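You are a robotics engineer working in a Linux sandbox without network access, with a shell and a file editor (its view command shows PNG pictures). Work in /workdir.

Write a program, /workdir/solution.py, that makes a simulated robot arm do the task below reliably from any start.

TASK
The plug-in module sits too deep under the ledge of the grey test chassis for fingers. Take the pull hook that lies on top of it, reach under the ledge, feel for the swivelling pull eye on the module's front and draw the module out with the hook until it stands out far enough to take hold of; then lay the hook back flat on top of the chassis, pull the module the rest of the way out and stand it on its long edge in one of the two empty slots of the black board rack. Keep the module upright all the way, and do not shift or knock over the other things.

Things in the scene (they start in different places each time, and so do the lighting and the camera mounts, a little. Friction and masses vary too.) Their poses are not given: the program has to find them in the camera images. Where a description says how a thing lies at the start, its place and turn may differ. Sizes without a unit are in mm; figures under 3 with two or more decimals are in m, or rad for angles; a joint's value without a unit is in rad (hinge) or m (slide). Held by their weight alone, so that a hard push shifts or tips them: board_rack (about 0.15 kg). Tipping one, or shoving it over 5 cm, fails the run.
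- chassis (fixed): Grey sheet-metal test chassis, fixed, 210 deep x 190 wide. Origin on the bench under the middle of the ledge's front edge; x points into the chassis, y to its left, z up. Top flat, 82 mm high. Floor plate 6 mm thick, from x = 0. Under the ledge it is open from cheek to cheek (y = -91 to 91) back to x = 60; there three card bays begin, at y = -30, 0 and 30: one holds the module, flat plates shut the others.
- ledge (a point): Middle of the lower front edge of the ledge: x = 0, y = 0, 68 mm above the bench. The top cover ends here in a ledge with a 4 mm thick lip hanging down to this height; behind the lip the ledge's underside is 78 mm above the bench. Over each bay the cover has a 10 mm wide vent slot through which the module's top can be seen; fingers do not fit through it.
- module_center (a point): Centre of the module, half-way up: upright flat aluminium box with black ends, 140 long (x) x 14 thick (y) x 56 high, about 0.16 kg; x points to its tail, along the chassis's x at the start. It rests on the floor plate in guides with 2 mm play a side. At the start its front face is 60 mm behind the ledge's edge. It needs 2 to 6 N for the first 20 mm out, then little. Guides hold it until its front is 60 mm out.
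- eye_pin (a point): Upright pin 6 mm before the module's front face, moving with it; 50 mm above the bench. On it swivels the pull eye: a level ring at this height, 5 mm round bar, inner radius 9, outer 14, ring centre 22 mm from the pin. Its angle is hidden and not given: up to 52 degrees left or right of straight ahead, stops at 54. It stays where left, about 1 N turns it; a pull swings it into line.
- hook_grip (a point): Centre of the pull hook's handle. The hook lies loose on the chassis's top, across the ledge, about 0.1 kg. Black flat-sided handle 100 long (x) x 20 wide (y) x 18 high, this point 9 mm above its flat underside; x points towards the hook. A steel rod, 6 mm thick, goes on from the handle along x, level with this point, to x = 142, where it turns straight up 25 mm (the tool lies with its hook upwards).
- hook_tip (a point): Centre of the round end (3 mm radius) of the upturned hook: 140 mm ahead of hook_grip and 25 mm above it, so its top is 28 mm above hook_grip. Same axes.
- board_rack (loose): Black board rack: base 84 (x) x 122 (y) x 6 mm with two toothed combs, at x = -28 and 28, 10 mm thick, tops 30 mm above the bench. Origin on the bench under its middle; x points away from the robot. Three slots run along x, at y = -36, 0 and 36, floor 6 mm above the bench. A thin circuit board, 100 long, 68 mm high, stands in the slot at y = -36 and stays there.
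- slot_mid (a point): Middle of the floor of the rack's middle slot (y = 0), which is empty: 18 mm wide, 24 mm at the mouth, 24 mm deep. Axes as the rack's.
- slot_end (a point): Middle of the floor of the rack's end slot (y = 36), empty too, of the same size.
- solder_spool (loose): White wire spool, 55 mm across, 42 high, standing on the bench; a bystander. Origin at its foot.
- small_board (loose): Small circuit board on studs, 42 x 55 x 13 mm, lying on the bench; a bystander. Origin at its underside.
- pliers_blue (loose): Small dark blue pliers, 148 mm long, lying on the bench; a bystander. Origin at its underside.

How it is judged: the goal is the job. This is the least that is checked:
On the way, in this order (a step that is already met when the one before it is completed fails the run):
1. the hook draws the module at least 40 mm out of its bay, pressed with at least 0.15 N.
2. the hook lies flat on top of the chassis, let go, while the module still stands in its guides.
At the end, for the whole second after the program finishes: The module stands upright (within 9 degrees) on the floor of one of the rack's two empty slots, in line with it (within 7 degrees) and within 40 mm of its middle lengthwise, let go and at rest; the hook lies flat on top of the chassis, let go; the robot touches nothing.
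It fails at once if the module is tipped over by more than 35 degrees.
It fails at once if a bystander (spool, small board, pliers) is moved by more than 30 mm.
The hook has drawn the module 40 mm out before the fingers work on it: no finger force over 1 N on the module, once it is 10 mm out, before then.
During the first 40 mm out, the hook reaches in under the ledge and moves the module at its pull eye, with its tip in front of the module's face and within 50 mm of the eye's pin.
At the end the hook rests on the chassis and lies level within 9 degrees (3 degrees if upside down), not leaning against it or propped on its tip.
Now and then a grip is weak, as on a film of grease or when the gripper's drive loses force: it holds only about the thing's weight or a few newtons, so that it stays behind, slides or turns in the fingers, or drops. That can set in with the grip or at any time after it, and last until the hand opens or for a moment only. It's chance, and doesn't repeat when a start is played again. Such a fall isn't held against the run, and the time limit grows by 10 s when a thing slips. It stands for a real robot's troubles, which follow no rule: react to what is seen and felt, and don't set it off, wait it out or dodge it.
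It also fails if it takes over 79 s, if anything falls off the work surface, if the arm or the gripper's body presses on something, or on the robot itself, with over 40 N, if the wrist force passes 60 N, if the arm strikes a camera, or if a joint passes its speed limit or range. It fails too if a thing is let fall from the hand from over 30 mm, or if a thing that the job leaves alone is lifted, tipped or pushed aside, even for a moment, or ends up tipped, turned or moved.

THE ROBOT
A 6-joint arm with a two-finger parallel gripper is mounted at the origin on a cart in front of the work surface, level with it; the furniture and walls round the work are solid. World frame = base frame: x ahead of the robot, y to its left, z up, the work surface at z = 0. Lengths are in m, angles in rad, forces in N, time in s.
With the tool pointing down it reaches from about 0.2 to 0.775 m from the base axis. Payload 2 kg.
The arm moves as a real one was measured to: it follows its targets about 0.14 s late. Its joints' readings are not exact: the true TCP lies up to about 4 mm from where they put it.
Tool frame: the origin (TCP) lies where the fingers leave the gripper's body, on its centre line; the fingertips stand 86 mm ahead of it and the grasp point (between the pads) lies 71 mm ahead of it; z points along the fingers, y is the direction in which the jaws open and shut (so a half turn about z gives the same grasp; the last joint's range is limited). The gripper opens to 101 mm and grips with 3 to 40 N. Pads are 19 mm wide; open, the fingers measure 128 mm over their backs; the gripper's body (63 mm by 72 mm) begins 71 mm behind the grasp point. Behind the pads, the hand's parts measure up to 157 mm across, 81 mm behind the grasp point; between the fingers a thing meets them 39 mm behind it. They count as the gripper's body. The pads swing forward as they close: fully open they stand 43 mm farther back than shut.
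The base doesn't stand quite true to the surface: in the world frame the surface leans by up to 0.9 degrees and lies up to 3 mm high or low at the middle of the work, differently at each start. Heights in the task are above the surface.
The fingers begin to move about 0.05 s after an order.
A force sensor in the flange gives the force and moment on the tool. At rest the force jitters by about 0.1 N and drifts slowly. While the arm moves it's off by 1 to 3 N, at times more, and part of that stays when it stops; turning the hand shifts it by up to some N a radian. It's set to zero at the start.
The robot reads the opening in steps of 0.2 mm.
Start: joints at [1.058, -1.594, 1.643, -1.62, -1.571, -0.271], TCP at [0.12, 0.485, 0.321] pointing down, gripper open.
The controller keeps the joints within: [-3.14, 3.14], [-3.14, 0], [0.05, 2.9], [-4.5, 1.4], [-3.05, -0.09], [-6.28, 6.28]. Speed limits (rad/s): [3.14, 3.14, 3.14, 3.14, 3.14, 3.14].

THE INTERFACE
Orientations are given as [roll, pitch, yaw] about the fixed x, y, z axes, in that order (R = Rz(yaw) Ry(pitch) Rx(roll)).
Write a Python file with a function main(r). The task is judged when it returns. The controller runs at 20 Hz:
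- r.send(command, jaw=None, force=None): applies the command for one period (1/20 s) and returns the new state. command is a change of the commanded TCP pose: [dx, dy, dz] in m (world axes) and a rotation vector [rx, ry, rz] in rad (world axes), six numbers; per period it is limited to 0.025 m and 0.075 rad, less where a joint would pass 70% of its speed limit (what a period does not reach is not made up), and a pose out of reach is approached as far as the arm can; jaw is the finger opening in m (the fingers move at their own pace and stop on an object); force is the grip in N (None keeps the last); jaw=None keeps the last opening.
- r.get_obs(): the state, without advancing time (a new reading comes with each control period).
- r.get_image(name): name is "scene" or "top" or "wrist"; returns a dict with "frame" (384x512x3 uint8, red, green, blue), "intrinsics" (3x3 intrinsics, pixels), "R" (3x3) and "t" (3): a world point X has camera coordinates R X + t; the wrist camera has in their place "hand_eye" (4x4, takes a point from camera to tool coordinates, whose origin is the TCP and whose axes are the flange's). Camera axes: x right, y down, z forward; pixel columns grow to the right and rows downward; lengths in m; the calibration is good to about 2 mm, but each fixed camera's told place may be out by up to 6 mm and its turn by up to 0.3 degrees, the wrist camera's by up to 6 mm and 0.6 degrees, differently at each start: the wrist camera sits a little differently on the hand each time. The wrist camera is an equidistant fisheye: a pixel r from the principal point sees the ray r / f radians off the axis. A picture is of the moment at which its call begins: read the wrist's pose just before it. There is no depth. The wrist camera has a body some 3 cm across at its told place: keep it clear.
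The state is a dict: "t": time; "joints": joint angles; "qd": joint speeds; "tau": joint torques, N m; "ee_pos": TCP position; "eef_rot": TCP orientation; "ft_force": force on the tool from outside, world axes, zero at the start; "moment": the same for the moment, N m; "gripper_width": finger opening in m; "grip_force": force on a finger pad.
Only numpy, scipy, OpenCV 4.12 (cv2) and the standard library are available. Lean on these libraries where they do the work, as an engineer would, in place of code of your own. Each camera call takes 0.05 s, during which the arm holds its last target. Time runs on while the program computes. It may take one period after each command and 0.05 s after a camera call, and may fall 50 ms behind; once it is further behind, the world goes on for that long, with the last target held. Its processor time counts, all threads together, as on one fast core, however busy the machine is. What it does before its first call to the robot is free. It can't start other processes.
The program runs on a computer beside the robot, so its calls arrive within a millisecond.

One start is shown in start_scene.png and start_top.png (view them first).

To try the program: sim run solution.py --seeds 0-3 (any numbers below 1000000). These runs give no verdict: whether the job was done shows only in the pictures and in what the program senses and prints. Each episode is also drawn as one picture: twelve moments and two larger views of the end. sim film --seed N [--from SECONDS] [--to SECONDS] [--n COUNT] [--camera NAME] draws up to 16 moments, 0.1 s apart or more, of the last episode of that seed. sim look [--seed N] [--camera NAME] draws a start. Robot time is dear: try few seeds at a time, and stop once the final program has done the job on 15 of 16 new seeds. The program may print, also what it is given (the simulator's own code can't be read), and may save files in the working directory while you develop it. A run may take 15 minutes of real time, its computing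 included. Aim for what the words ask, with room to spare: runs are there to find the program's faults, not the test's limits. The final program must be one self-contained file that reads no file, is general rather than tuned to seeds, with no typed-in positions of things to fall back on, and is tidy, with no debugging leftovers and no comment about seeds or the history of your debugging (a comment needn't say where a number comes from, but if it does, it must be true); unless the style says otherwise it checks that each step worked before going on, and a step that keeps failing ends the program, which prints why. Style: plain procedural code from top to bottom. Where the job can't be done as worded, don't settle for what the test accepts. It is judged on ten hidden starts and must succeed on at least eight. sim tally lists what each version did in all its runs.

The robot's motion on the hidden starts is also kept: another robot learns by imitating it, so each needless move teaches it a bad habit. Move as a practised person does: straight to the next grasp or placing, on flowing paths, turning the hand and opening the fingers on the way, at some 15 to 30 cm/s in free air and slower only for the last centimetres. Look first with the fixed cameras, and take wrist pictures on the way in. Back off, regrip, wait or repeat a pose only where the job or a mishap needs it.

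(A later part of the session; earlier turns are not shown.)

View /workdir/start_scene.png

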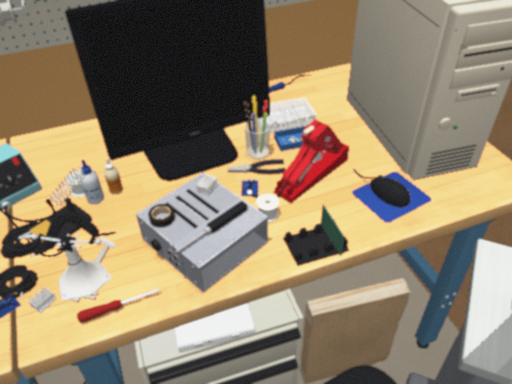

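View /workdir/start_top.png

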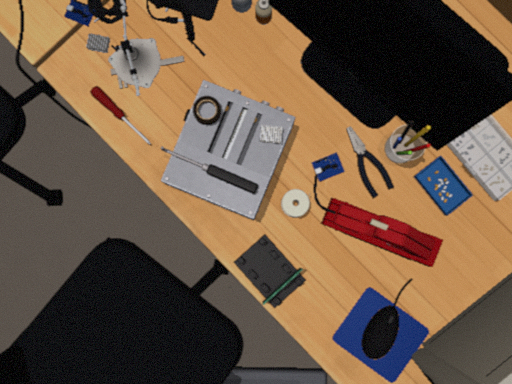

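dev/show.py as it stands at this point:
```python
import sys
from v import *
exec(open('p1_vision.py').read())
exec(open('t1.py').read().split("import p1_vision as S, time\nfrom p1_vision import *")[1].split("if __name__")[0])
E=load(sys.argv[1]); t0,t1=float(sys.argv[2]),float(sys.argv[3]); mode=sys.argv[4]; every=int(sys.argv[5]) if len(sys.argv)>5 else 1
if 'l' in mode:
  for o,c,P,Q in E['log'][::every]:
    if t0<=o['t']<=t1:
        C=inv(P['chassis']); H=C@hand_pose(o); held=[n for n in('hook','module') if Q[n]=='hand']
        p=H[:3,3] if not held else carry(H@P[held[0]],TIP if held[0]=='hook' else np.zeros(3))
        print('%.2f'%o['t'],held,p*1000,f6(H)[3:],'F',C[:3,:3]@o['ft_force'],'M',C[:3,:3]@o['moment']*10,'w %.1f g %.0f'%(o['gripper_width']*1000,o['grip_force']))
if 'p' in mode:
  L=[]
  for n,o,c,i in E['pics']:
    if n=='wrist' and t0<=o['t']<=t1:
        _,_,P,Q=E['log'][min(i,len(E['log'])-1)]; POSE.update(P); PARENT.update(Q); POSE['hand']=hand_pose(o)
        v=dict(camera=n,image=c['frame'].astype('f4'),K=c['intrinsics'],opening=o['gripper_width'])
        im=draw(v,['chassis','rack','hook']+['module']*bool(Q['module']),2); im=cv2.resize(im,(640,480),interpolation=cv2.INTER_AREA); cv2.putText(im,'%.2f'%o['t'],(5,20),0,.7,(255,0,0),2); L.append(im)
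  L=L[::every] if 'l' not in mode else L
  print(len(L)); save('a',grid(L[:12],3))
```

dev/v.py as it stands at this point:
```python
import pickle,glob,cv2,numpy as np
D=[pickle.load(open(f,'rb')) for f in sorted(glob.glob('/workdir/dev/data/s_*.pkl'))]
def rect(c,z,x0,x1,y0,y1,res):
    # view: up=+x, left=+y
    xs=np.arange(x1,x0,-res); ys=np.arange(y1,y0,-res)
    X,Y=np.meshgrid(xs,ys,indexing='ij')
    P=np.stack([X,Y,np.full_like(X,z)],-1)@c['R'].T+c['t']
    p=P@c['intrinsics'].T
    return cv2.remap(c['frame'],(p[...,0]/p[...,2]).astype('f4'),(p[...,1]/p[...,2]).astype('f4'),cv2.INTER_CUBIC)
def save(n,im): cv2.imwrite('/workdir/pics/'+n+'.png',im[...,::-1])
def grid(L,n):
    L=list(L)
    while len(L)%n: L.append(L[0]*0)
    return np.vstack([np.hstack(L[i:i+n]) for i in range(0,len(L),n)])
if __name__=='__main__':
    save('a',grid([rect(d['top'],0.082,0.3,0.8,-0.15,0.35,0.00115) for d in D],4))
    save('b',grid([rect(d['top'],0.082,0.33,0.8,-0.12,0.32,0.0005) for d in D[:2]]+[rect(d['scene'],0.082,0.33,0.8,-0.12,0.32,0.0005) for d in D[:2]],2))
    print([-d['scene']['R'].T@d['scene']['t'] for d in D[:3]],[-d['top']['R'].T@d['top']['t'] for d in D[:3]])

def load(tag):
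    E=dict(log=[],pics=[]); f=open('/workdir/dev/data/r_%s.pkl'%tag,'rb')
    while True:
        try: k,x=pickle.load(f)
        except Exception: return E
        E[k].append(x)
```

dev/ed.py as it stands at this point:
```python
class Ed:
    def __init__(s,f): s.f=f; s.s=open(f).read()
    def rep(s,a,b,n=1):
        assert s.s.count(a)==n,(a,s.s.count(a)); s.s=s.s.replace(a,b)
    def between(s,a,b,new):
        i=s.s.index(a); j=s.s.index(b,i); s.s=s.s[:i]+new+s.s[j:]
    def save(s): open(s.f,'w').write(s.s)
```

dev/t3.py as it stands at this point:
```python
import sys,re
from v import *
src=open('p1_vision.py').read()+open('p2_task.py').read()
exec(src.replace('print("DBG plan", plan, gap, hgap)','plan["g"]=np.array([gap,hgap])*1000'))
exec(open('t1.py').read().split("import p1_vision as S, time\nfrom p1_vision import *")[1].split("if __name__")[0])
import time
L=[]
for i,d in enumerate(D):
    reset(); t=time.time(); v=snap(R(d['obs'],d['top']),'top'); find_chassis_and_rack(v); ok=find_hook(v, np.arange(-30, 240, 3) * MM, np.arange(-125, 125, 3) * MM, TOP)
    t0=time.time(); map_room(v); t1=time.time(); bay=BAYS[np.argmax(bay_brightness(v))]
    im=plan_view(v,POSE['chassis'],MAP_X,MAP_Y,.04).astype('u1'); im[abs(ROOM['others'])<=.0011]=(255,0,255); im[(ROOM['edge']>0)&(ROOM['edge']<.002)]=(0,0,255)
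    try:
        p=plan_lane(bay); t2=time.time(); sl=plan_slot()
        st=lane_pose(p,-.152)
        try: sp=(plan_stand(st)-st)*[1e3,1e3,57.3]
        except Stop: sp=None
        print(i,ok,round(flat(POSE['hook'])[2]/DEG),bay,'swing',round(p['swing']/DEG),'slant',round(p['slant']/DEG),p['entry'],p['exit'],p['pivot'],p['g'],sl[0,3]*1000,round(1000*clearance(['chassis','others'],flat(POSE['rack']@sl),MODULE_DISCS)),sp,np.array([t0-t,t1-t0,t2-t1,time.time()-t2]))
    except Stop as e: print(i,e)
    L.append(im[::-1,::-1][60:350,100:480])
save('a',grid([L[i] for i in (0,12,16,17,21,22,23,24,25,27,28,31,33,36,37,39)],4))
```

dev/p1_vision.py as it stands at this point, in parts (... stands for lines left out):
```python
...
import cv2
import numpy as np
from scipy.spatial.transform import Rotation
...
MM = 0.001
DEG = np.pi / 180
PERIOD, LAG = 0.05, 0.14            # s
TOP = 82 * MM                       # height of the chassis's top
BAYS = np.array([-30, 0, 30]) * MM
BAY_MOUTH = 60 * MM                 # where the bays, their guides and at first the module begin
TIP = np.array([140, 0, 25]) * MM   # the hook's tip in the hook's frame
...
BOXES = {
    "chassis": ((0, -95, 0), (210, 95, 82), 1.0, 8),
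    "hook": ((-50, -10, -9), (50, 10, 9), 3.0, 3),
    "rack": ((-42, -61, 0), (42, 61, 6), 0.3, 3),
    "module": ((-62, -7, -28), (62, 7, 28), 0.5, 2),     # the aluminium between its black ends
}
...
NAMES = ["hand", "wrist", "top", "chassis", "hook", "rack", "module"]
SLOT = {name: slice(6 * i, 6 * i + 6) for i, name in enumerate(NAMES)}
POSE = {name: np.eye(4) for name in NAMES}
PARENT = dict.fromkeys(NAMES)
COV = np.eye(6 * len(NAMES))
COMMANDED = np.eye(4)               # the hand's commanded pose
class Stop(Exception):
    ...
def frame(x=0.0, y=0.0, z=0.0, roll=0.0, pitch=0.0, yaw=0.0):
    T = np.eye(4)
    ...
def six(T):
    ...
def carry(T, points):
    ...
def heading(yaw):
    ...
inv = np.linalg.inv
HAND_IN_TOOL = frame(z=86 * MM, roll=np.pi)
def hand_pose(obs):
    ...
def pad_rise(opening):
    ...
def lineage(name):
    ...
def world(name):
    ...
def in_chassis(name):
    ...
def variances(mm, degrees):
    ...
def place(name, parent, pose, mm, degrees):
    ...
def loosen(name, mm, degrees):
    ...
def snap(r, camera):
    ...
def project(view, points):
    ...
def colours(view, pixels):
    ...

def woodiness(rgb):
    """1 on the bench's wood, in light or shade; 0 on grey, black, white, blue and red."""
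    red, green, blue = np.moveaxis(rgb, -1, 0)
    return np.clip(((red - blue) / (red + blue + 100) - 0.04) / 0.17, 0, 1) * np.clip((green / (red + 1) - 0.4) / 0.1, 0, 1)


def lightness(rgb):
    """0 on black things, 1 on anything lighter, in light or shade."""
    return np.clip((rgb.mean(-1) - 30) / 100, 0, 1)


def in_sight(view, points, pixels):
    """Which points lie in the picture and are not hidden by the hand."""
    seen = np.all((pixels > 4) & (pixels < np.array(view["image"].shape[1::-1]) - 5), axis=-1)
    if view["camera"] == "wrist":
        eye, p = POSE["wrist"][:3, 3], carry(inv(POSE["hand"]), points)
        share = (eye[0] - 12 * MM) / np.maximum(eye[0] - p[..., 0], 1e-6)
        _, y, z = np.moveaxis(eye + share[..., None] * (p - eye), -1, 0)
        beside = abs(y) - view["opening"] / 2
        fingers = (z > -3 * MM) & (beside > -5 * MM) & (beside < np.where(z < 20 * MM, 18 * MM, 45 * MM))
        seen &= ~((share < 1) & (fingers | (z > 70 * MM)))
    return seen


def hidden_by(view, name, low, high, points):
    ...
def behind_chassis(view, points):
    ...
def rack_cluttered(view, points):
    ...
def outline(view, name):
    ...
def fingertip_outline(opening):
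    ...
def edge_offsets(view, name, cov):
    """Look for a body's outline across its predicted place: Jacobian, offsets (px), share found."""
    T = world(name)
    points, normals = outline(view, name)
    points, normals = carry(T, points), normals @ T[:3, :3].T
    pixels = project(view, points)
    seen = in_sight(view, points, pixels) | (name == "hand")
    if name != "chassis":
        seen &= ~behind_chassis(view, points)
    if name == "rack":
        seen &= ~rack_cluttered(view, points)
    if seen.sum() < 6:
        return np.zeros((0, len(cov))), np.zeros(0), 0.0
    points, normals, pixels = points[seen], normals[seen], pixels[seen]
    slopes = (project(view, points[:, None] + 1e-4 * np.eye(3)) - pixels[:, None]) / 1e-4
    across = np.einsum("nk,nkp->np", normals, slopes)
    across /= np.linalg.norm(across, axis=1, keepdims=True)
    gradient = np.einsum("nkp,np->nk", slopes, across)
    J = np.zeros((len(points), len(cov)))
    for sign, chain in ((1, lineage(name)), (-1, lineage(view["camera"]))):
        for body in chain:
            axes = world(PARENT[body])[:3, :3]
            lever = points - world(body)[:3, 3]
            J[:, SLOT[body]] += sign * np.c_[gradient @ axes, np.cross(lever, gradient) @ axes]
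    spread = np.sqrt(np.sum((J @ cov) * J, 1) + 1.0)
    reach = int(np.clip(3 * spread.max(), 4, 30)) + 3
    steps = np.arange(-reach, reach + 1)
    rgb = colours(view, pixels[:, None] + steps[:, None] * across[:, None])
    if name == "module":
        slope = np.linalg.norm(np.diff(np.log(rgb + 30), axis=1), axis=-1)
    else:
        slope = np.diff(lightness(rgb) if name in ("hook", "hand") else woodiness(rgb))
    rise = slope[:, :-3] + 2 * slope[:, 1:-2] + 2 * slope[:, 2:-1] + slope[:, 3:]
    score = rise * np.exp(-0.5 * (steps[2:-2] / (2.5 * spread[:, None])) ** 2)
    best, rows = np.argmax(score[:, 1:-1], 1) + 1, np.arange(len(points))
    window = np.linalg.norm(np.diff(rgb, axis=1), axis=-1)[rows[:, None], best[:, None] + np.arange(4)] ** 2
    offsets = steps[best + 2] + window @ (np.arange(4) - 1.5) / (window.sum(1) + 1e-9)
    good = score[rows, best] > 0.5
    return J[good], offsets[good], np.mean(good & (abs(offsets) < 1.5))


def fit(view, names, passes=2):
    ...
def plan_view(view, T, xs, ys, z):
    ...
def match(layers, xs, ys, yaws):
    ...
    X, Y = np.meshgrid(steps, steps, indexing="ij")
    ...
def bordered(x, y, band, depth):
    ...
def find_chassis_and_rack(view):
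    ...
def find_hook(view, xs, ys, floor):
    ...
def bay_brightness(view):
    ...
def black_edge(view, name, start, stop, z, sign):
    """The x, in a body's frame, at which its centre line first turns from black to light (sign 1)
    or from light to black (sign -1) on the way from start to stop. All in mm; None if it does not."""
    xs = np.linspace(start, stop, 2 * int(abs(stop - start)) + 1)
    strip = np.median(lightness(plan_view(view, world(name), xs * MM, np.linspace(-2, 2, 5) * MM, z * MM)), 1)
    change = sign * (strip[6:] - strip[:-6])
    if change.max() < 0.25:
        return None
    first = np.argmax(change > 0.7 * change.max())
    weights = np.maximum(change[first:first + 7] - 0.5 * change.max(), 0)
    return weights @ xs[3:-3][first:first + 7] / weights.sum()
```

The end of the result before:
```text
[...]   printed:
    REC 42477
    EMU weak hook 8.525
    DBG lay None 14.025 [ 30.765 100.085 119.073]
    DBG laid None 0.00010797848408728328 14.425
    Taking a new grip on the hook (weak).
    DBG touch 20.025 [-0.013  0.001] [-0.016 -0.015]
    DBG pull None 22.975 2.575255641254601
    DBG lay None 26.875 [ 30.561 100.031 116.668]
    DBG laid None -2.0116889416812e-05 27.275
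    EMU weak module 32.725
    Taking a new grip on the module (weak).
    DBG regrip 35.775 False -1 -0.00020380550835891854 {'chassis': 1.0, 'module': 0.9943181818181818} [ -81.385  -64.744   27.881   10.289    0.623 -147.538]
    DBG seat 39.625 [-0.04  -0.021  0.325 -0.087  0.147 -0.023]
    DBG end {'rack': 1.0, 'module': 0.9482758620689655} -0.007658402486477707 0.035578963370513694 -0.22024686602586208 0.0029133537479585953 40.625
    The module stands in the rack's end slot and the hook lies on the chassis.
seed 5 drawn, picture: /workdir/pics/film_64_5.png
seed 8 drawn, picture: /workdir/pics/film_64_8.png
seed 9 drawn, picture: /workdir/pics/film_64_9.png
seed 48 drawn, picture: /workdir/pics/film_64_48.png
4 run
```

```bash
cd /workdir/dev && awk '/seed 9: ran/,/seed 48: ran/' last.txt | grep "DBG carry" | cut -c1-200; python3 show.py 40756 25 28 l 2 | cut -c1-170;  python3 show.py 36481 30.6 34 l 1 | cut -c1-170; cd ..; sim tally | tail -3; sim film --seed 8 --from 30.4 --to 34 --n 12 --camera scene
```

```text
    DBG carry 24.0667 1 0.0009500687027698192 [0.964 0.756 0.685] [ 41.208 176.594  29.16   -0.506   1.475 224.829]
    DBG carry 24.3667 1 0.0009526039860396267 [0.982 0.85  0.694] [ 39.971 170.987  60.217  -0.237   0.414 216.298]
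    DBG carry 24.6667 1 0.0008261094313352686 [0.981 0.975 0.694] [ 26.523 124.41   69.588  -0.498  -0.095 142.284]
    DBG carry 24.9667 1 None [1.    1.    0.704] [ 9.65  67.14  69.906 -0.704  0.04  50.742]
25.07 ['module'] [-151.06 -118.68   69.55] [ -0.01  -0.03 -11.56] F [-5.35 -4.4  -2.69] M [-1.14 -0.04  1.23] w 12.2 g 35
25.17 ['module'] [-153.25 -122.43   69.19] [  0.01  -0.04 -11.96] F [-4.62 -2.81 -2.07] M [ 0.41 -0.71  0.98] w 12.2 g 35
25.27 ['module'] [-155.18 -125.53   68.48] [  0.02  -0.02 -12.29] F [-4.95 -3.62 -3.49] M [-0.24 -0.54  0.99] w 12.2 g 35
25.37 ['module'] [-156.22 -127.29   68.04] [  0.03  -0.01 -12.48] F [-4.96 -3.29 -2.35] M [-0.08 -0.64  1.11] w 12.2 g 35
25.47 ['module'] [-156.5  -127.83   67.25] [  0.03  -0.02 -12.54] F [-4.52 -3.68 -2.42] M [ 0.19 -0.79  1.15] w 12.2 g 35
25.57 ['module'] [-156.56 -127.95   65.42] [  0.04  -0.02 -12.55] F [-5.09 -3.71 -2.56] M [ 0.34 -0.7   1.28] w 12.2 g 35
25.67 ['module'] [-156.62 -127.98   63.07] [  0.03  -0.02 -12.55] F [-4.63 -3.19 -2.22] M [ 0.35 -0.72  1.23] w 12.2 g 35
25.77 ['module'] [-156.63 -127.97   60.6 ] [  0.04  -0.01 -12.55] F [-5.39 -4.14 -2.13] M [ 0.36 -0.77  1.33] w 12.2 g 35
25.87 ['module'] [-156.63 -127.98   58.11] [  0.03  -0.01 -12.55] F [-5.54 -3.95 -2.7 ] M [ 0.31 -0.89  1.22] w 12.2 g 35
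25.97 ['module'] [-156.64 -127.98   55.61] [  0.03  -0.01 -12.55] F [-4.94 -3.49 -2.23] M [ 0.3  -0.74  1.26] w 12.2 g 35
26.07 ['module'] [-156.63 -127.99   53.12] [  0.03  -0.01 -12.55] F [-4.91 -3.23 -2.13] M [ 0.28 -0.78  1.19] w 12.2 g 35
26.17 ['module'] [-156.64 -127.97   50.62] [  0.03  -0.01 -12.55] F [-4.66 -3.47 -2.3 ] M [ 0.45 -0.66  1.22] w 12.0 g 35
26.27 ['module'] [-156.64 -127.99   48.12] [  0.03  -0.01 -12.55] F [-4.86 -3.27 -2.3 ] M [ 0.35 -0.71  1.15] w 12.2 g 35
26.37 ['module'] [-156.64 -127.97   45.62] [  0.04  -0.01 -12.55] F [-4.83 -3.38 -2.07] M [ 0.33 -0.78  1.14] w 12.0 g 35
26.47 ['module'] [-156.64 -127.97   43.13] [  0.04  -0.01 -12.55] F [-4.3  -3.03 -2.18] M [ 0.28 -0.79  1.17] w 12.0 g 35
26.57 ['module'] [-156.64 -127.97   40.66] [  0.04  -0.01 -12.55] F [-4.45 -3.49 -2.54] M [ 0.34 -0.79  1.1 ] w 12.0 g 35
26.67 ['module'] [-156.67 -127.97   38.6 ] [  0.03  -0.01 -12.55] F [-5.38 -4.1  -2.51] M [ 0.39 -0.79  1.3 ] w 12.0 g 35
26.77 ['module'] [-156.68 -127.96   37.31] [  0.03  -0.01 -12.55] F [-5.61 -3.33 -2.34] M [ 0.37 -0.78  1.24] w 12.0 g 35
26.87 ['module'] [-156.65 -127.97   36.42] [  0.04  -0.01 -12.55] F [-5.14 -3.21 -2.25] M [ 0.24 -0.83  1.23] w 12.0 g 35
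26.97 ['module'] [-156.65 -127.97   35.59] [  0.03  -0.01 -12.55] F [-5.2  -3.52 -2.2 ] M [ 0.34 -0.83  1.3 ] w 12.0 g 35
27.07 ['module'] [-156.65 -127.97   34.79] [  0.04  -0.01 -12.55] F [-5.38 -3.68 -1.61] M [ 0.46 -0.66  1.24] w 12.0 g 35
27.17 ['module'] [-156.62 -127.97   34.  ] [  0.03  -0.02 -12.55] F [-5.41 -3.67 -2.  ] M [ 0.35 -0.64  1.27] w 12.0 g 35
27.27 ['module'] [-156.5  -127.95   33.38] [  0.04  -0.04 -12.55] F [-8.73 -3.3   8.5 ] M [1.47 8.74 1.21] w 12.2 g 36
27.37 ['module'] [-156.21 -127.98   33.4 ] [  0.04  -0.1  -12.55] F [-7.55 -3.71  7.32] M [0.87 6.17 1.15] w 12.2 g 36
27.47 ['module'] [-156.25 -127.97   33.46] [  0.04  -0.08 -12.55] F [-4.18 -3.69  1.26] M [-0.07 -2.96  1.21] w 12.2 g 35
27.57 ['module'] [-156.47 -127.94   33.36] [  0.04  -0.04 -12.55] F [-5.3  -3.51  0.21] M [ 0.41 -0.47  1.21] w 23.5 g 0
27.67 ['module'] [-156.49 -127.94   33.37] [  0.04  -0.04 -12.55] F [-5.3  -3.32  0.08] M [ 0.46 -0.51  1.17] w 31.9 g 0
27.77 [] [-156.41 -127.62   45.85] [  0.04  -0.03 -12.55] F [-4.78 -3.3  -0.54] M [ 0.56 -0.32  1.21] w 31.9 g 0
27.87 [] [-156.61 -127.61   49.32] [  0.03   0.01 -12.55] F [-5.39 -3.67 -2.16] M [ 0.29 -0.64  1.3 ] w 31.9 g 0
27.97 [] [-156.47 -127.63   59.69] [  0.04   0.01 -12.55] F [-5.75 -3.47 -0.91] M [ 0.36 -0.7   1.12] w 31.9 g 0
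30.60 ['module'] [ -77.23 -117.96   69.56] [ -0.08   0.01 -24.55] F [-1.63 12.17 -1.8 ] M [-0.21  0.27 -0.94] w 12.4 g 35
30.65 ['module'] [ -77.16 -125.15   69.46] [ -0.08   0.01 -26.62] F [-0.81 13.12 -2.11] M [ 0.86  0.56 -0.89] w 12.4 g 35
30.70 ['module'] [ -77.07 -132.83   69.15] [ -0.08   0.   -28.83] F [-1.03 13.   -2.86] M [-0.39  0.26 -0.67] w 12.4 g 35
30.75 ['module'] [ -77.01 -139.67   68.5 ] [ -0.1   -0.01 -30.78] F [-0.76 12.09 -2.26] M [-1.25  0.28 -0.77] w 12.4 g 35
30.80 ['module'] [ -77.02 -144.58   67.54] [ -0.1   -0.01 -32.17] F [-1.44 11.78 -2.29] M [-1.1   0.36 -0.7 ] w 12.4 g 35
30.90 ['module'] [ -76.88 -148.95   65.58] [ -0.09  -0.02 -33.47] F [ 0.78 12.92 -9.61] M [-3.35 -5.74 -1.07] w 13.4 g 7
30.95 ['module'] [ -76.91 -149.67   64.65] [ -0.1   -0.01 -33.72] F [-0.99 13.45 -1.3 ] M [-0.26  0.14 -0.89] w 13.8 g 3
31.00 ['module'] [ -76.92 -149.99   63.91] [ -0.1   -0.01 -33.84] F [-1.12 13.15 -1.63] M [ 0.32 -1.29 -0.51] w 13.8 g 3
31.05 ['module'] [ -76.88 -150.11   63.7 ] [ -0.1   -0.01 -33.91] F [-1.13 13.2  -1.6 ] M [ 0.06 -0.73 -0.42] w 13.8 g 3
31.10 ['module'] [ -76.85 -150.15   64.06] [ -0.11  -0.01 -33.94] F [-0.85 13.23 -1.76] M [-0.28 -0.74 -0.62] w 13.8 g 3
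31.15 ['module'] [ -76.82 -150.05   64.85] [ -0.11  -0.   -33.96] F [-1.05 13.06 -2.17] M [ 0.28  0.08 -0.6 ] w 13.8 g 3
31.20 ['module'] [ -76.73 -149.99   65.82] [ -0.11  -0.01 -33.97] F [-1.07 13.3  -2.08] M [ 0.16  0.04 -0.76] w 13.8 g 3
31.25 ['module'] [ -76.66 -149.93   66.6 ] [ -0.11  -0.01 -33.97] F [-1.23 12.78 -1.55] M [ 0.3   0.14 -0.66] w 13.8 g 3
31.30 ['module'] [ -76.59 -149.91   67.06] [ -0.11  -0.02 -33.98] F [-1.24 12.85 -1.59] M [ 0.25  0.11 -0.52] w 13.8 g 3
31.35 ['module'] [ -76.55 -149.9    67.13] [ -0.1   -0.02 -33.98] F [-1.4  12.95 -1.66] M [ 0.28  0.12 -0.57] w 13.8 g 3
31.40 ['module'] [ -76.55 -149.89   66.77] [ -0.11  -0.02 -33.98] F [-1.21 12.4  -1.16] M [ 0.16 -0.03 -0.59] w 13.8 g 3
31.45 ['module'] [ -76.5  -149.91   66.06] [ -0.11  -0.03 -33.99] F [-1.12 12.61 -1.23] M [-0.1  -0.46 -0.6 ] w 13.8 g 3
31.50 ['module'] [ -76.51 -149.89   65.09] [ -0.11  -0.03 -33.98] F [-0.45 13.12 -0.94] M [-0.13 -0.4  -0.65] w 13.8 g 3
31.55 ['module'] [ -76.51 -149.9    63.98] [ -0.1   -0.03 -33.99] F [-0.41 12.87 -0.83] M [-0.05 -0.38 -0.66] w 13.8 g 3
31.60 ['module'] [ -76.52 -149.88   62.79] [ -0.11  -0.03 -33.98] F [-0.59 13.65  0.04] M [ 0.11 -0.31 -0.63] w 13.8 g 3
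31.65 ['module'] [ -76.54 -149.89   61.56] [ -0.11  -0.03 -33.99] F [-1.09 13.56 -0.4 ] M [ 0.08 -0.39 -0.56] w 13.8 g 3
31.70 ['module'] [ -76.54 -149.89   60.32] [ -0.11  -0.02 -33.99] F [-0.65 13.54 -0.36] M [-0.05 -0.32 -0.66] w 13.8 g 3
31.75 ['module'] [ -76.55 -149.9    59.07] [ -0.11  -0.02 -33.99] F [-0.65 13.43 -0.43] M [ 0.08 -0.23 -0.63] w 13.8 g 3
31.80 ['module'] [ -76.54 -149.89   57.84] [ -0.11  -0.02 -33.99] F [-0.77 12.64 -0.92] M [-0.06 -0.13 -0.61] w 13.8 g 3
31.85 ['module'] [ -76.54 -149.89   56.6 ] [ -0.11  -0.02 -33.99] F [-1.52 12.91 -0.69] M [-0.07 -0.21 -0.59] w 13.8 g 3
31.90 ['module'] [ -76.56 -149.89   55.33] [ -0.11  -0.02 -33.99] F [-0.8  12.48 -0.85] M [ 0.06 -0.14 -0.66] w 13.8 g 3
31.95 ['module'] [ -76.54 -149.89   54.09] [ -0.11  -0.03 -33.98] F [-0.68 13.16 -1.05] M [ 0.07 -0.11 -0.75] w 13.8 g 3
32.00 ['module'] [ -76.54 -149.9    52.85] [ -0.11  -0.02 -33.99] F [-0.71 13.35 -0.93] M [ 0.23 -0.05 -0.56] w 13.8 g 3
32.05 ['module'] [ -76.54 -149.88   51.61] [ -0.11  -0.02 -33.99] F [-1.31 13.07 -0.11] M [ 0.31  0.   -0.54] w 13.8 g 3
32.10 ['module'] [ -76.53 -149.89   50.35] [ -0.11  -0.02 -33.99] F [-1.51 13.31 -0.88] M [ 0.14  0.04 -0.63] w 13.8 g 3
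32.15 ['module'] [ -76.55 -149.88   49.1 ] [ -0.11  -0.02 -33.99] F [-1.51 13.12 -0.8 ] M [ 0.2   0.06 -0.58] w 13.8 g 3
32.20 ['module'] [ -76.55 -149.89   47.86] [ -0.11  -0.02 -33.99] F [-1.2  12.76 -0.17] M [ 0.39  0.18 -0.6 ] w 13.8 g 3
32.25 ['module'] [ -76.55 -149.88   46.61] [ -0.11  -0.02 -33.99] F [-0.98 13.41 -0.05] M [ 0.39  0.3  -0.63] w 13.8 g 3
32.30 ['module'] [ -76.54 -149.88   45.37] [ -0.11  -0.02 -33.98] F [-0.98 12.81 -0.08] M [ 0.41  0.29 -0.63] w 13.8 g 3
32.35 ['module'] [ -76.55 -149.88   44.11] [ -0.11  -0.02 -33.99] F [-1.02 13.24  0.22] M [ 0.51  0.38 -0.66] w 13.8 g 3
32.40 ['module'] [ -76.55 -149.86   42.88] [ -0.1   -0.02 -33.98] F [-1.39 12.65 -0.07] M [ 0.38  0.4  -0.54] w 13.8 g 3
32.45 ['module'] [ -76.55 -149.87   41.61] [ -0.11  -0.02 -33.98] F [-1.54 12.45 -0.58] M [ 0.42  0.33 -0.39] w 13.8 g 3
32.50 ['module'] [ -76.56 -149.88   40.39] [ -0.11  -0.02 -33.98] F [-2.24 12.77 -0.24] M [ 0.59  0.47 -0.44] w 13.8 g 3
32.55 ['module'] [ -76.38 -149.82   39.49] [ -0.09  -0.04 -33.98] F [-3.74 13.02  7.98] M [ 1.46  7.18 -0.48] w 13.8 g 4
32.60 ['module'] [ -76.22 -149.87   38.81] [ -0.08  -0.07 -33.98] F [-3.25 12.87  8.04] M [-0.4   6.   -0.61] w 13.8 g 4
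32.65 ['module'] [ -76.14 -149.91   38.21] [ -0.07  -0.09 -33.98] F [-3.45 12.56  8.24] M [-1.34  5.06 -0.49] w 13.8 g 4
32.70 ['module'] [ -76.1  -149.95   37.7 ] [ -0.07  -0.1  -33.99] F [-2.7  12.21  8.53] M [-1.75  4.79 -0.66] w 13.8 g 4
32.75 ['module'] [ -76.06 -149.96   37.24] [ -0.07  -0.1  -33.99] F [-2.59 11.86  8.56] M [-2.2   4.45 -0.69] w 13.8 g 4
32.80 ['module'] [ -76.05 -149.99   36.81] [ -0.07  -0.11 -33.99] F [-1.8  11.81  8.62] M [-2.41  4.12 -0.84] w 13.9 g 4
32.85 ['module'] [ -76.02 -150.     36.42] [ -0.07  -0.11 -33.99] F [-2.12 11.47  8.  ] M [-2.73  3.91 -0.63] w 13.9 g 4
32.90 ['module'] [ -76.01 -150.01   36.01] [ -0.07  -0.11 -33.99] F [-2.29 11.32  8.41] M [-2.76  3.72 -0.67] w 13.9 g 4
32.95 ['module'] [ -76.   -150.01   35.62] [ -0.07  -0.11 -33.99] F [-2.36 11.56  8.45] M [-3.06  3.61 -0.58] w 13.9 g 4
33.00 ['module'] [ -76.   -150.01   35.21] [ -0.07  -0.11 -33.99] F [-2.36 12.27  8.25] M [-3.35  3.5  -0.68] w 13.9 g 4
33.05 ['module'] [ -75.99 -150.04   34.8 ] [ -0.07  -0.11 -33.99] F [-1.97 12.13  8.5 ] M [-3.31  3.4  -0.68] w 13.9 g 4
33.10 ['module'] [ -75.99 -150.03   34.41] [ -0.07  -0.12 -33.99] F [-2.14 12.42  8.35] M [-3.58  3.31 -0.69] w 13.9 g 4
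33.15 ['module'] [ -75.98 -150.05   34.03] [ -0.07  -0.12 -33.99] F [-1.77 12.25  8.63] M [-3.57  3.3  -0.65] w 13.9 g 4
33.20 ['module'] [ -75.97 -150.05   33.63] [ -0.07  -0.12 -33.99] F [-1.9  12.3   8.74] M [-3.74  3.34 -0.76] w 13.9 g 4
33.25 ['module'] [ -75.98 -150.06   33.22] [ -0.07  -0.12 -33.99] F [-1.72 11.52  8.39] M [-3.88  3.31 -0.64] w 13.9 g 4
33.30 ['module'] [ -75.97 -150.06   32.83] [ -0.07  -0.12 -33.99] F [-2.01 11.96  8.34] M [-4.09  3.33 -0.71] w 13.9 g 4
33.35 ['module'] [ -75.99 -150.05   32.42] [ -0.07  -0.12 -33.99] F [-2.39 11.71  8.6 ] M [-4.09  3.33 -0.61] w 13.9 g 4
33.40 ['module'] [ -75.97 -150.06   32.06] [ -0.07  -0.12 -33.99] F [-2.25 11.91  8.48] M [-4.07  3.31 -0.78] w 13.9 g 4
33.45 ['module'] [ -76.   -150.07   31.74] [ -0.07  -0.12 -33.99] F [-2.35 11.51  8.4 ] M [-4.27  3.27 -0.68] w 13.9 g 4
33.50 ['module'] [ -75.99 -150.07   31.55] [ -0.07  -0.12 -33.99] F [-2.25 11.57  8.14] M [-4.34  3.32 -0.74] w 13.9 g 4
33.55 ['module'] [ -75.98 -150.09   31.45] [ -0.07  -0.12 -33.99] F [-2.37 11.64  8.56] M [-4.37  3.31 -0.61] w 13.9 g 4
33.60 ['module'] [ -75.74 -150.     31.7 ] [ -0.04  -0.15 -33.99] F [-3.02 11.81 12.12] M [-2.7   6.13 -0.71] w 12.6 g 35
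33.65 ['module'] [ -76.27 -149.9    31.11] [ -0.08  -0.07 -33.98] F [-1.12 12.53 -0.38] M [ 0.15  0.34 -0.64] w 17.6 g 0
33.70 ['module'] [ -76.48 -149.9    30.81] [ -0.1   -0.04 -33.99] F [-1.1  12.35 -0.12] M [ 0.13  0.1  -0.5 ] w 23.9 g 0
33.75 ['module'] [ -76.49 -149.9    30.74] [ -0.1   -0.03 -33.99] F [-0.94 12.56  0.12] M [ 0.17  0.13 -0.72] w 30.2 g 0
33.80 ['module'] [ -76.49 -149.89   30.73] [ -0.1   -0.03 -33.99] F [-0.84 12.41 -0.04] M [ 0.17 -0.02 -0.62] w 31.9 g 0
33.85 [] [-110.93 -126.92   43.1 ] [ -0.1   -0.03 -33.98] F [-0.8  12.53 -0.1 ] M [ 0.28 -0.01 -0.56] w 31.9 g 0
33.90 [] [-111.   -126.91   43.24] [ -0.11  -0.02 -33.99] F [-0.67 12.63 -0.15] M [ 0.28 -0.07 -0.66] w 31.9 g 0
33.95 [] [-111.08 -126.92   44.15] [ -0.12  -0.01 -33.99] F [-0.57 12.41 -0.76] M [ 0.24 -0.22 -0.54] w 31.9 g 0
34.00 [] [-111.17 -126.93   46.71] [ -0.13   0.01 -33.99] F [-1.01 12.35 -0.87] M [ 0.1  -0.07 -0.59] w 31.9 g 0
version 10, dev/try.py: 4 runs, on seeds 5,8-9,48; peak wrist force 17 N, highest fall 2 mm, largest shift of a thing to be left alone 14 mm
version 11, dev/try.py: 4 runs, on seeds 5,8-9,48; peak wrist force 23 N, highest fall 1 mm, largest shift of a thing to be left alone 4 mm
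The program as it stands hasn't run.
picture: /workdir/pics/part_1_8.png
```

```bash
cd /workdir/dev && python3 show.py 40756 24.2 25.2 p 1
```

View /workdir/pics/a.png

View /workdir/pics/part_1_8.png

```text
3
```

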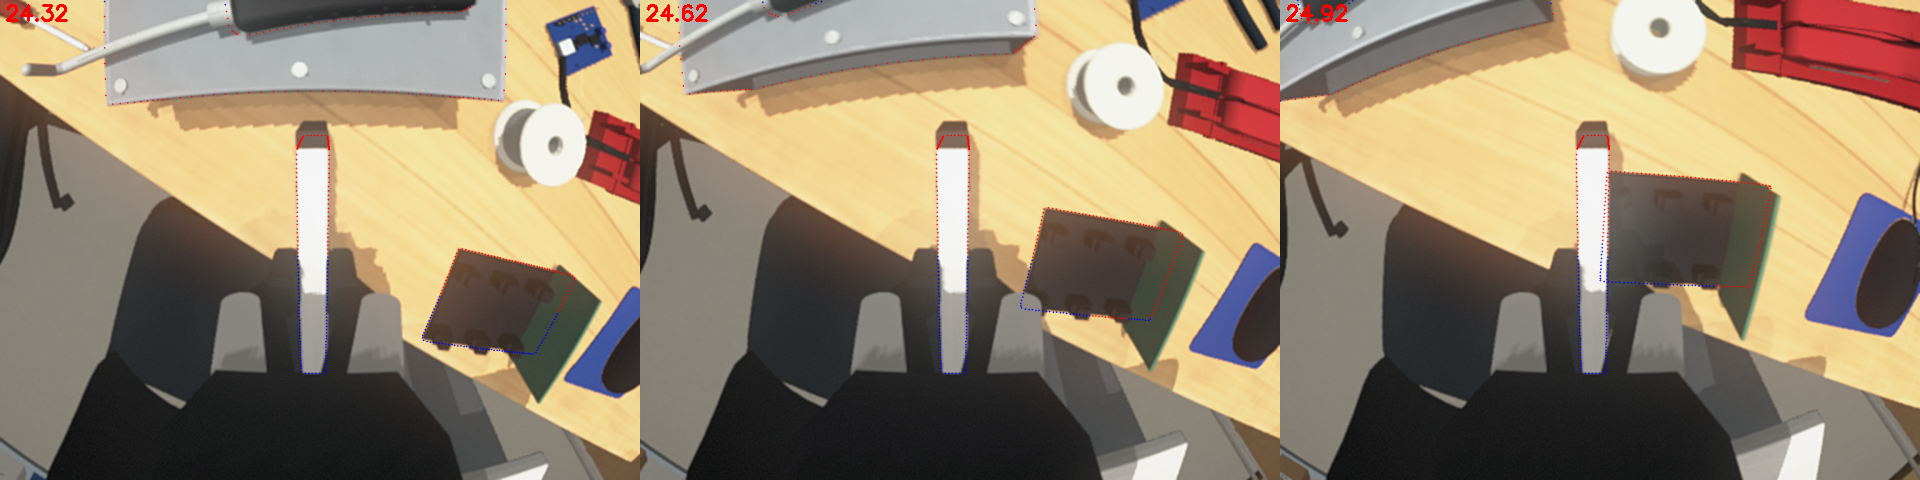

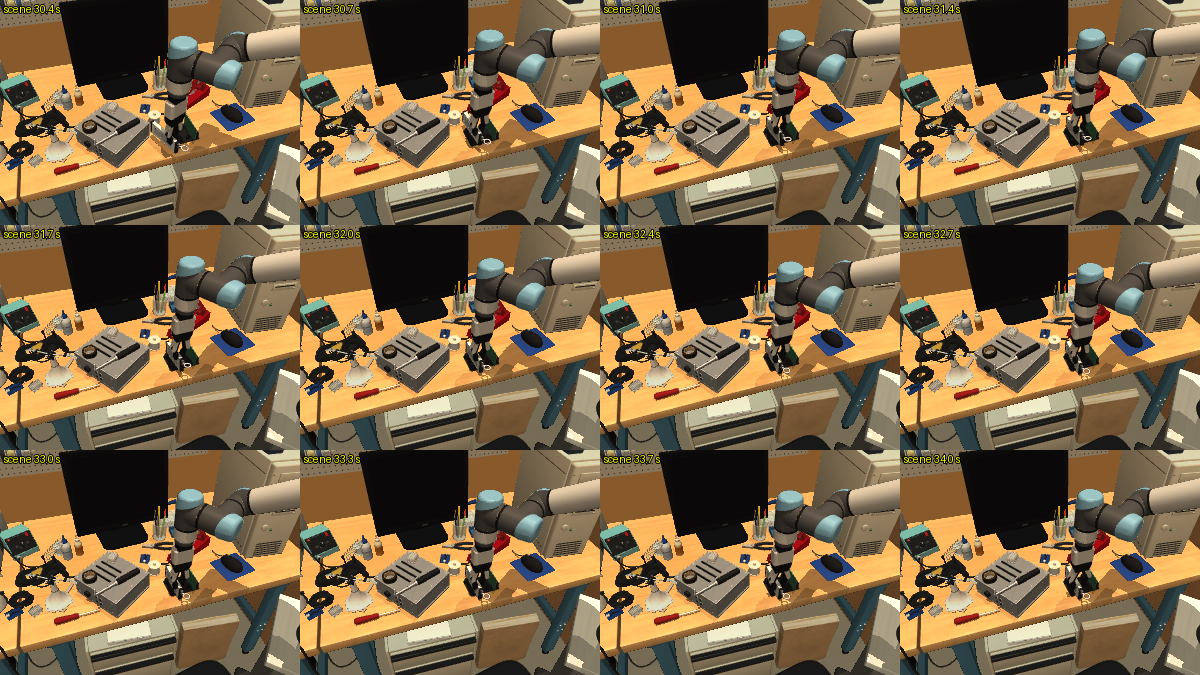

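```bash
cd /workdir/dev && python3 - <<'E'
from v import *
print(D[0].keys())
r=[]
for i,d in enumerate(D):
    f=d['wrist']['frame'].mean(-1); t=d['top']['frame'].mean(-1)
    r.append((np.percentile(f[300:360,200:320],50),np.percentile(f[:250],2),np.percentile(t,2),i))
r.sort(); print(np.round(r).astype(int).T)
L=[D[int(x[3])]['wrist']['frame'] for x in r[-4:]]+[D[int(x[3])]['top']['frame'] for x in sorted(r,key=lambda x:x[2])[-4:]]
E=load('40756'); P=[c['frame'] for n,o,c,i in E['pics'] if n=='wrist']
L+=[P[2],P[4],P[7],P[16]]
save('a',grid(L,4))
E
```

View /workdir/pics/a.png

```text
dict_keys(['scene', 'top', 'wrist', 'obs'])
[[22 24 24 24 25 25 25 26 26 26 26 26 27 27 27 28 28 28 28 30 30 30 30 30
  30 30 31 32 33 33 34 34 34 35 36 37 39 39 39 41]
 [18 23 19 21 22 21 22 21 22 23 24 24 26 19 24 23 24 25 28 29 26 27 27 28
  28 29 30 29 31 30 22 29 21 28 25 34 25 22 26 26]
 [ 1  1  1  0  1  0  1  0  5  1  1  1  2  0  2  1  3  5  2  1  5  3  4  2
   6  2  7  7  2  2  4 11  3  4  4  5  1  3  7  1]
 [ 5 26  8  7 12 27  4 38 21 18 28 22 33 25 15  6 17 39 29  9 24  3 10 20
  31  2 14 36 34 13 37 23  1  0 32 16 11 19 35 30]]
```

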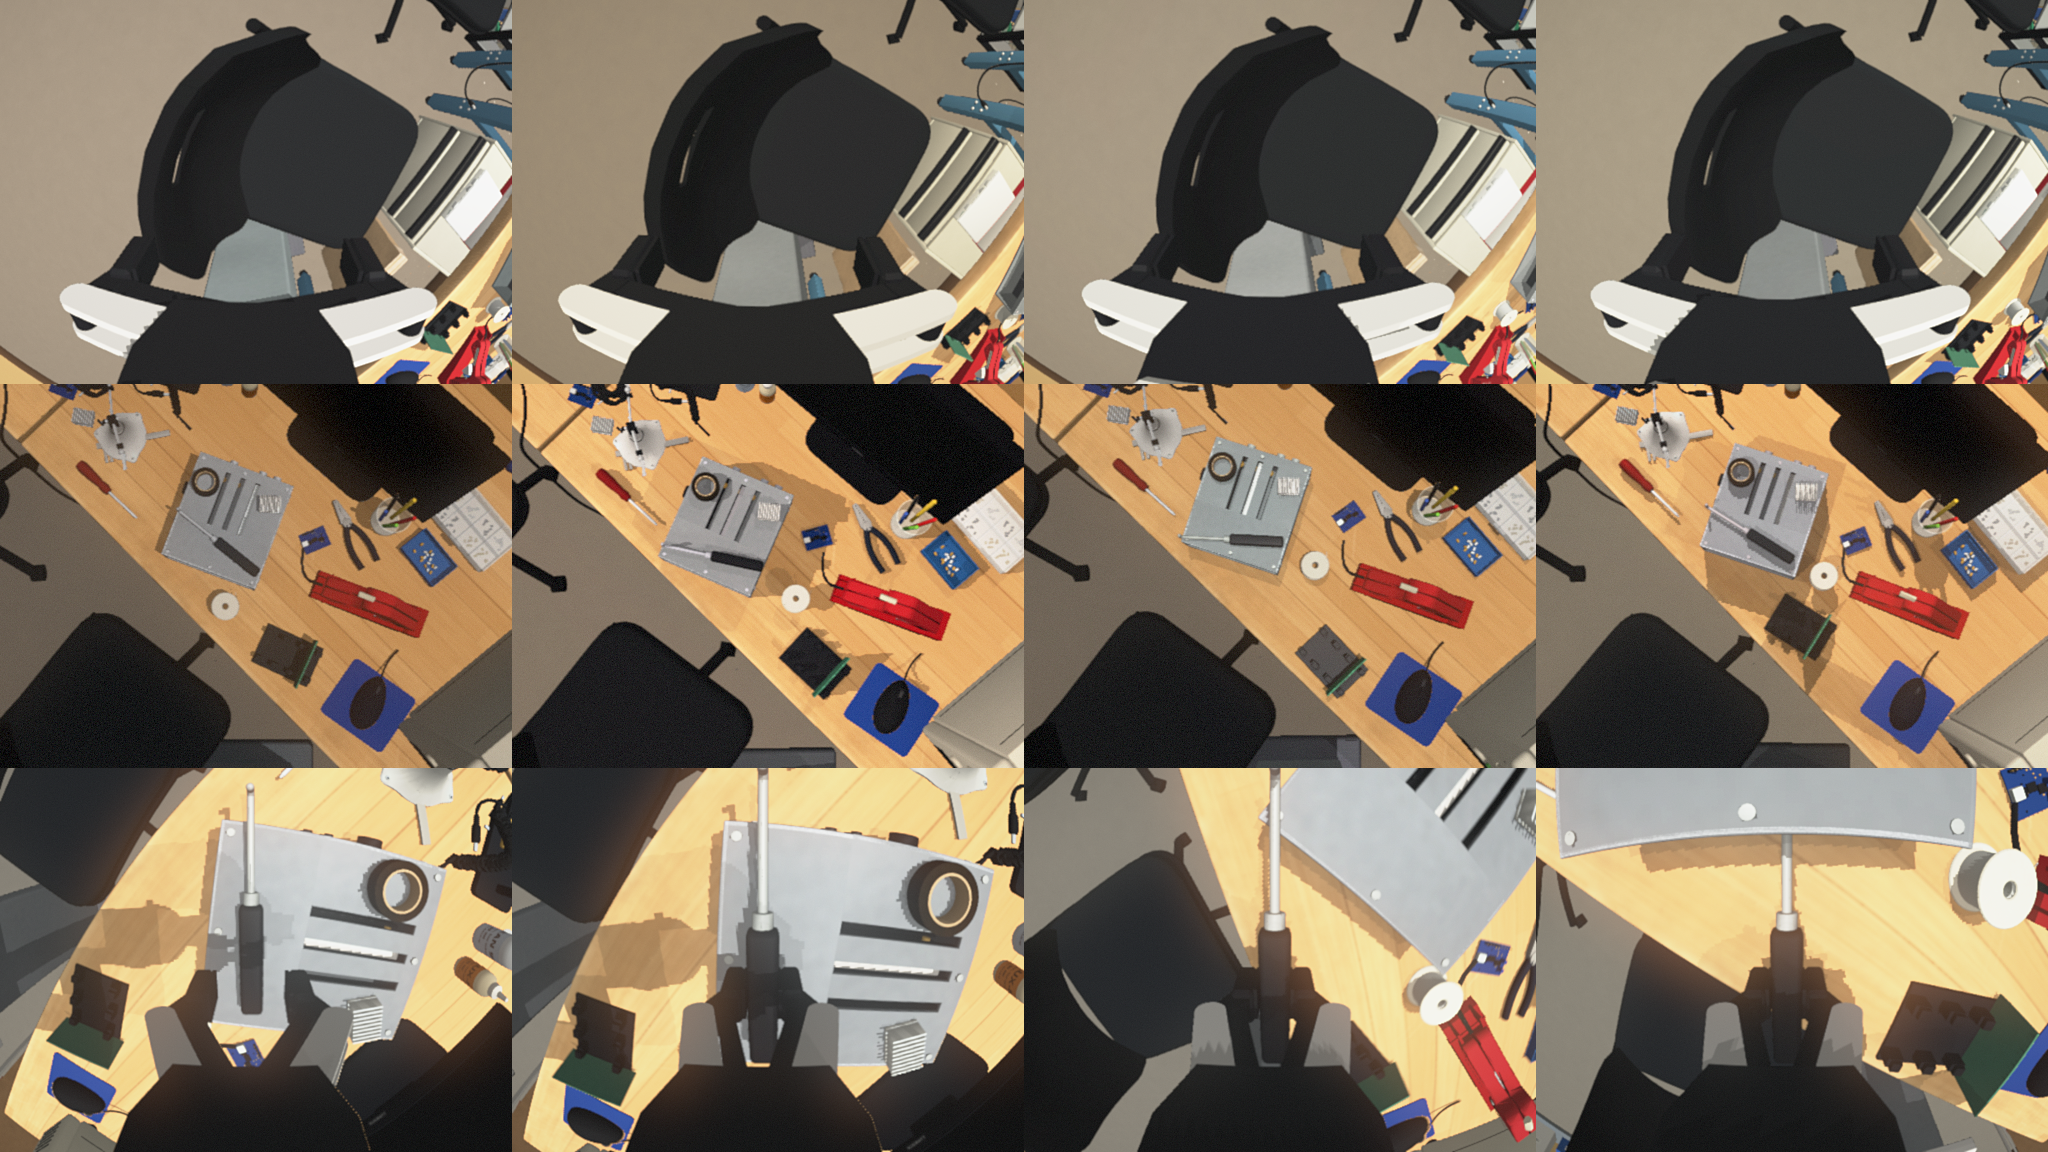

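```bash
cd /workdir/dev && cp p1_vision.py p1_old.py && python3 - <<'E'
from ed import Ed
e=Ed('p1_vision.py')
e.between('def lightness','def in_sight','''def lightness(rgb, axis=None):
    """0 on black things, 1 on anything lighter. Glare lifts the black, so that is taken from the darkest along an axis."""
    grey = rgb.mean(-1)
    return np.clip((grey - np.clip(grey.min(axis, keepdims=True), 30, 110)) / 100, 0, 1)


''')
e.rep('np.diff(lightness(rgb) if name','np.diff(lightness(rgb, 1) if name')
i=e.s.index('    strip = np.median(lightness(plan_view')
e.s=e.s[:i]+'''    rgb = np.median(plan_view(view, world(name), xs * MM, np.linspace(-2, 2, 5) * MM, z * MM), 1)
    light = lightness(rgb)
    change = sign * (light[6:] - light[:-6])
    if change.max() < 0.25:
        return None
    first = np.argmax(change > 0.7 * change.max())
    weights = np.maximum(sign * np.diff(rgb.mean(-1)), 0)[first:first + 11] ** 2
    return weights @ (xs[1:] + xs[:-1])[first:first + 11] / (2 * weights.sum())
'''
e.save()
E
cat > t9.py <<'E'
from v import *
import sys
exec(open('p1_vision.py').read()+open('p2_task.py').read())
for tag in sys.argv[1:]:
    E=load(tag); out={'hook':[],'module':[]}
    for n,o,c,i in E['pics']:
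        if n!='wrist': continue
        _,_,P,Q=E['log'][min(i,len(E['log'])-1)]; POSE.update(P); PARENT.update(Q); POSE['hand']=hand_pose(o)
        v=dict(camera=n,image=c['frame'].astype('f4'),K=c['intrinsics'],opening=o['gripper_width'])
        if Q['hook']=='hand': s=hook_slide(v); out['hook'].append('None' if s is None else '%.1f'%(s*1000))
        if Q['module']=='hand':
            e=visible_end(v); s=module_end(v,e) if e else 0; out['module'].append('%d:'%e+('None' if s is None else '%.1f'%(s*1000)))
    print(tag,' '.join(out['hook'][::2])); print('     ',' '.join(out['module']))
E
python3 t9.py 39297 36481 40756 42477 41108 48863 37406 41210 9390 36457; python3 t3.py | cut -c1-22 | paste - - - -
```

```text
39297 0.1 0.1 1.1 0.1 0.1 0.1 1.0 0.1 0.0 0.0 -0.0 -0.0 -0.0 0.0 -0.0 -0.0 0.1 0.1
      0:0.0 0:0.0 0:0.0 1:0.9 1:0.7 1:0.8 1:0.8 1:0.9 1:0.9 1:0.9 1:0.9
36481 0.2 0.2 0.5 0.2 0.2 0.3 0.3 0.3 0.2 0.4 0.4 0.3 0.3 0.4 0.3 0.4 0.3 0.3 0.3 0.3
      0:0.0 0:0.0 0:0.0 1:1.5 1:1.6 1:1.8 1:1.8
40756 0.3 0.2 -0.2 -0.4 -0.4 -0.5 -0.5 -0.5 -0.5 -0.6
      0:0.0 0:0.0 0:0.0 1:0.5 1:0.5 1:0.4 1:0.4
42477 0.3 0.3 0.3 0.3 0.3 0.3 0.3 0.3 0.3 0.3 0.3 0.3 0.3 0.3 0.3 0.3 0.3 0.3 0.3 0.3 0.3 0.3
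      0:0.0 0:0.0 0:0.0 0:0.0 0:0.0 0:0.0 0:0.0 1:1.4 1:1.4 1:1.6 1:1.5 1:1.4 1:1.5
41108 1.4 1.4 1.3 1.4 1.4 1.3 1.3 1.4 1.3 1.3 1.3 1.3 1.3 1.3
      0:0.0 0:0.0 0:0.0 1:-1.9 1:-1.9 1:-1.9 1:-1.9 1:-1.9 1:-1.9
48863 1.1 1.1 1.1 1.1 1.1 1.1 1.1 1.1 1.1 1.1 1.1 1.1 1.1 1.2
      0:0.0 0:0.0 0:0.0 1:0.6 1:0.5 1:0.5 1:0.5 1:0.4 1:0.3 1:0.2 1:0.1
37406 1.6 1.6 1.6 1.5 1.6 1.5 1.5 1.5 1.5 1.5 1.6 1.5 1.5 1.5 1.5
      0:0.0 0:0.0 0:0.0 1:-0.0 1:-0.0 1:-0.0 1:-0.1 1:-0.1 1:-0.1 1:-0.1 1:-0.1 1:-0.1 1:-0.1
41210 1.4 1.4 1.4 1.4 1.4 1.4 1.4 1.5 1.4 1.4 1.4 1.4 1.4 1.5
      0:0.0 0:0.0 0:0.0 1:0.2 1:0.1 1:0.1 1:0.1 1:0.0 1:-0.0 1:0.0 1:-0.0
9390 1.5 1.5 1.3 1.1 1.0 1.0 1.0 1.0 1.0 1.0 1.1 1.0 0.9 0.9 1.0 0.9 1.0
      0:0.0 0:0.0 0:0.0 0:0.0 0:0.0 0:0.0 0:0.0 0:0.0 1:2.4 1:2.4 1:2.4 1:2.4 1:2.4 1:2.4 1:2.4 1:2.4
36457 -0.1 0.1 -0.0 0.0 0.0 0.0 0.0 -0.0 -0.0 -0.0 -0.0 -0.0 -0.0 0.0 0.0
      0:0.0 0:0.0 0:0.0 0:0.0 1:-2.4 1:2.2 1:2.3 1:2.3 1:1.7 1:1.7 1:1.7 1:1.7 1:1.7
0 True 76 -0.03 swing 	1 True 89 -0.03 swing 	2 True 89 0.0 swing 0 	3 True 105 0.03 swing 
4 True 104 0.0 swing 0	5 True 81 -0.03 swing 	6 True 76 -0.03 swing 	7 True 93 0.03 swing 0
8 True 77 -0.03 swing 	9 True 99 0.0 swing 0 	10 True 82 -0.03 swing	11 True 91 0.03 swing 
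12 True 104 0.0 swing 	13 True 90 -0.03 swing	14 True 105 0.0 swing 	15 True 88 -0.03 swing
16 True 93 -0.03 swing	17 True 87 0.03 swing 	18 True 95 0.03 swing 	19 True 94 0.03 swing 
20 True 93 0.0 swing 0	21 True 97 0.03 swing 	22 True 102 0.0 swing 	23 True 76 -0.03 swing
24 True 98 0.03 swing 	25 True 94 -0.03 swing	26 True 94 0.03 swing 	27 True 103 -0.03 swin
28 True 98 0.0 swing -	29 True 101 0.03 swing	30 True 76 0.0 swing 0	31 True 84 0.0 swing 0
32 True 96 0.03 swing 	33 True 73 -0.03 swing	34 True 75 0.0 swing 0	35 True 101 0.0 swing 
36 True 72 -0.03 swing	37 True 71 0.03 swing 	38 True 83 0.0 swing 0	39 True 102 -0.03 swin
```

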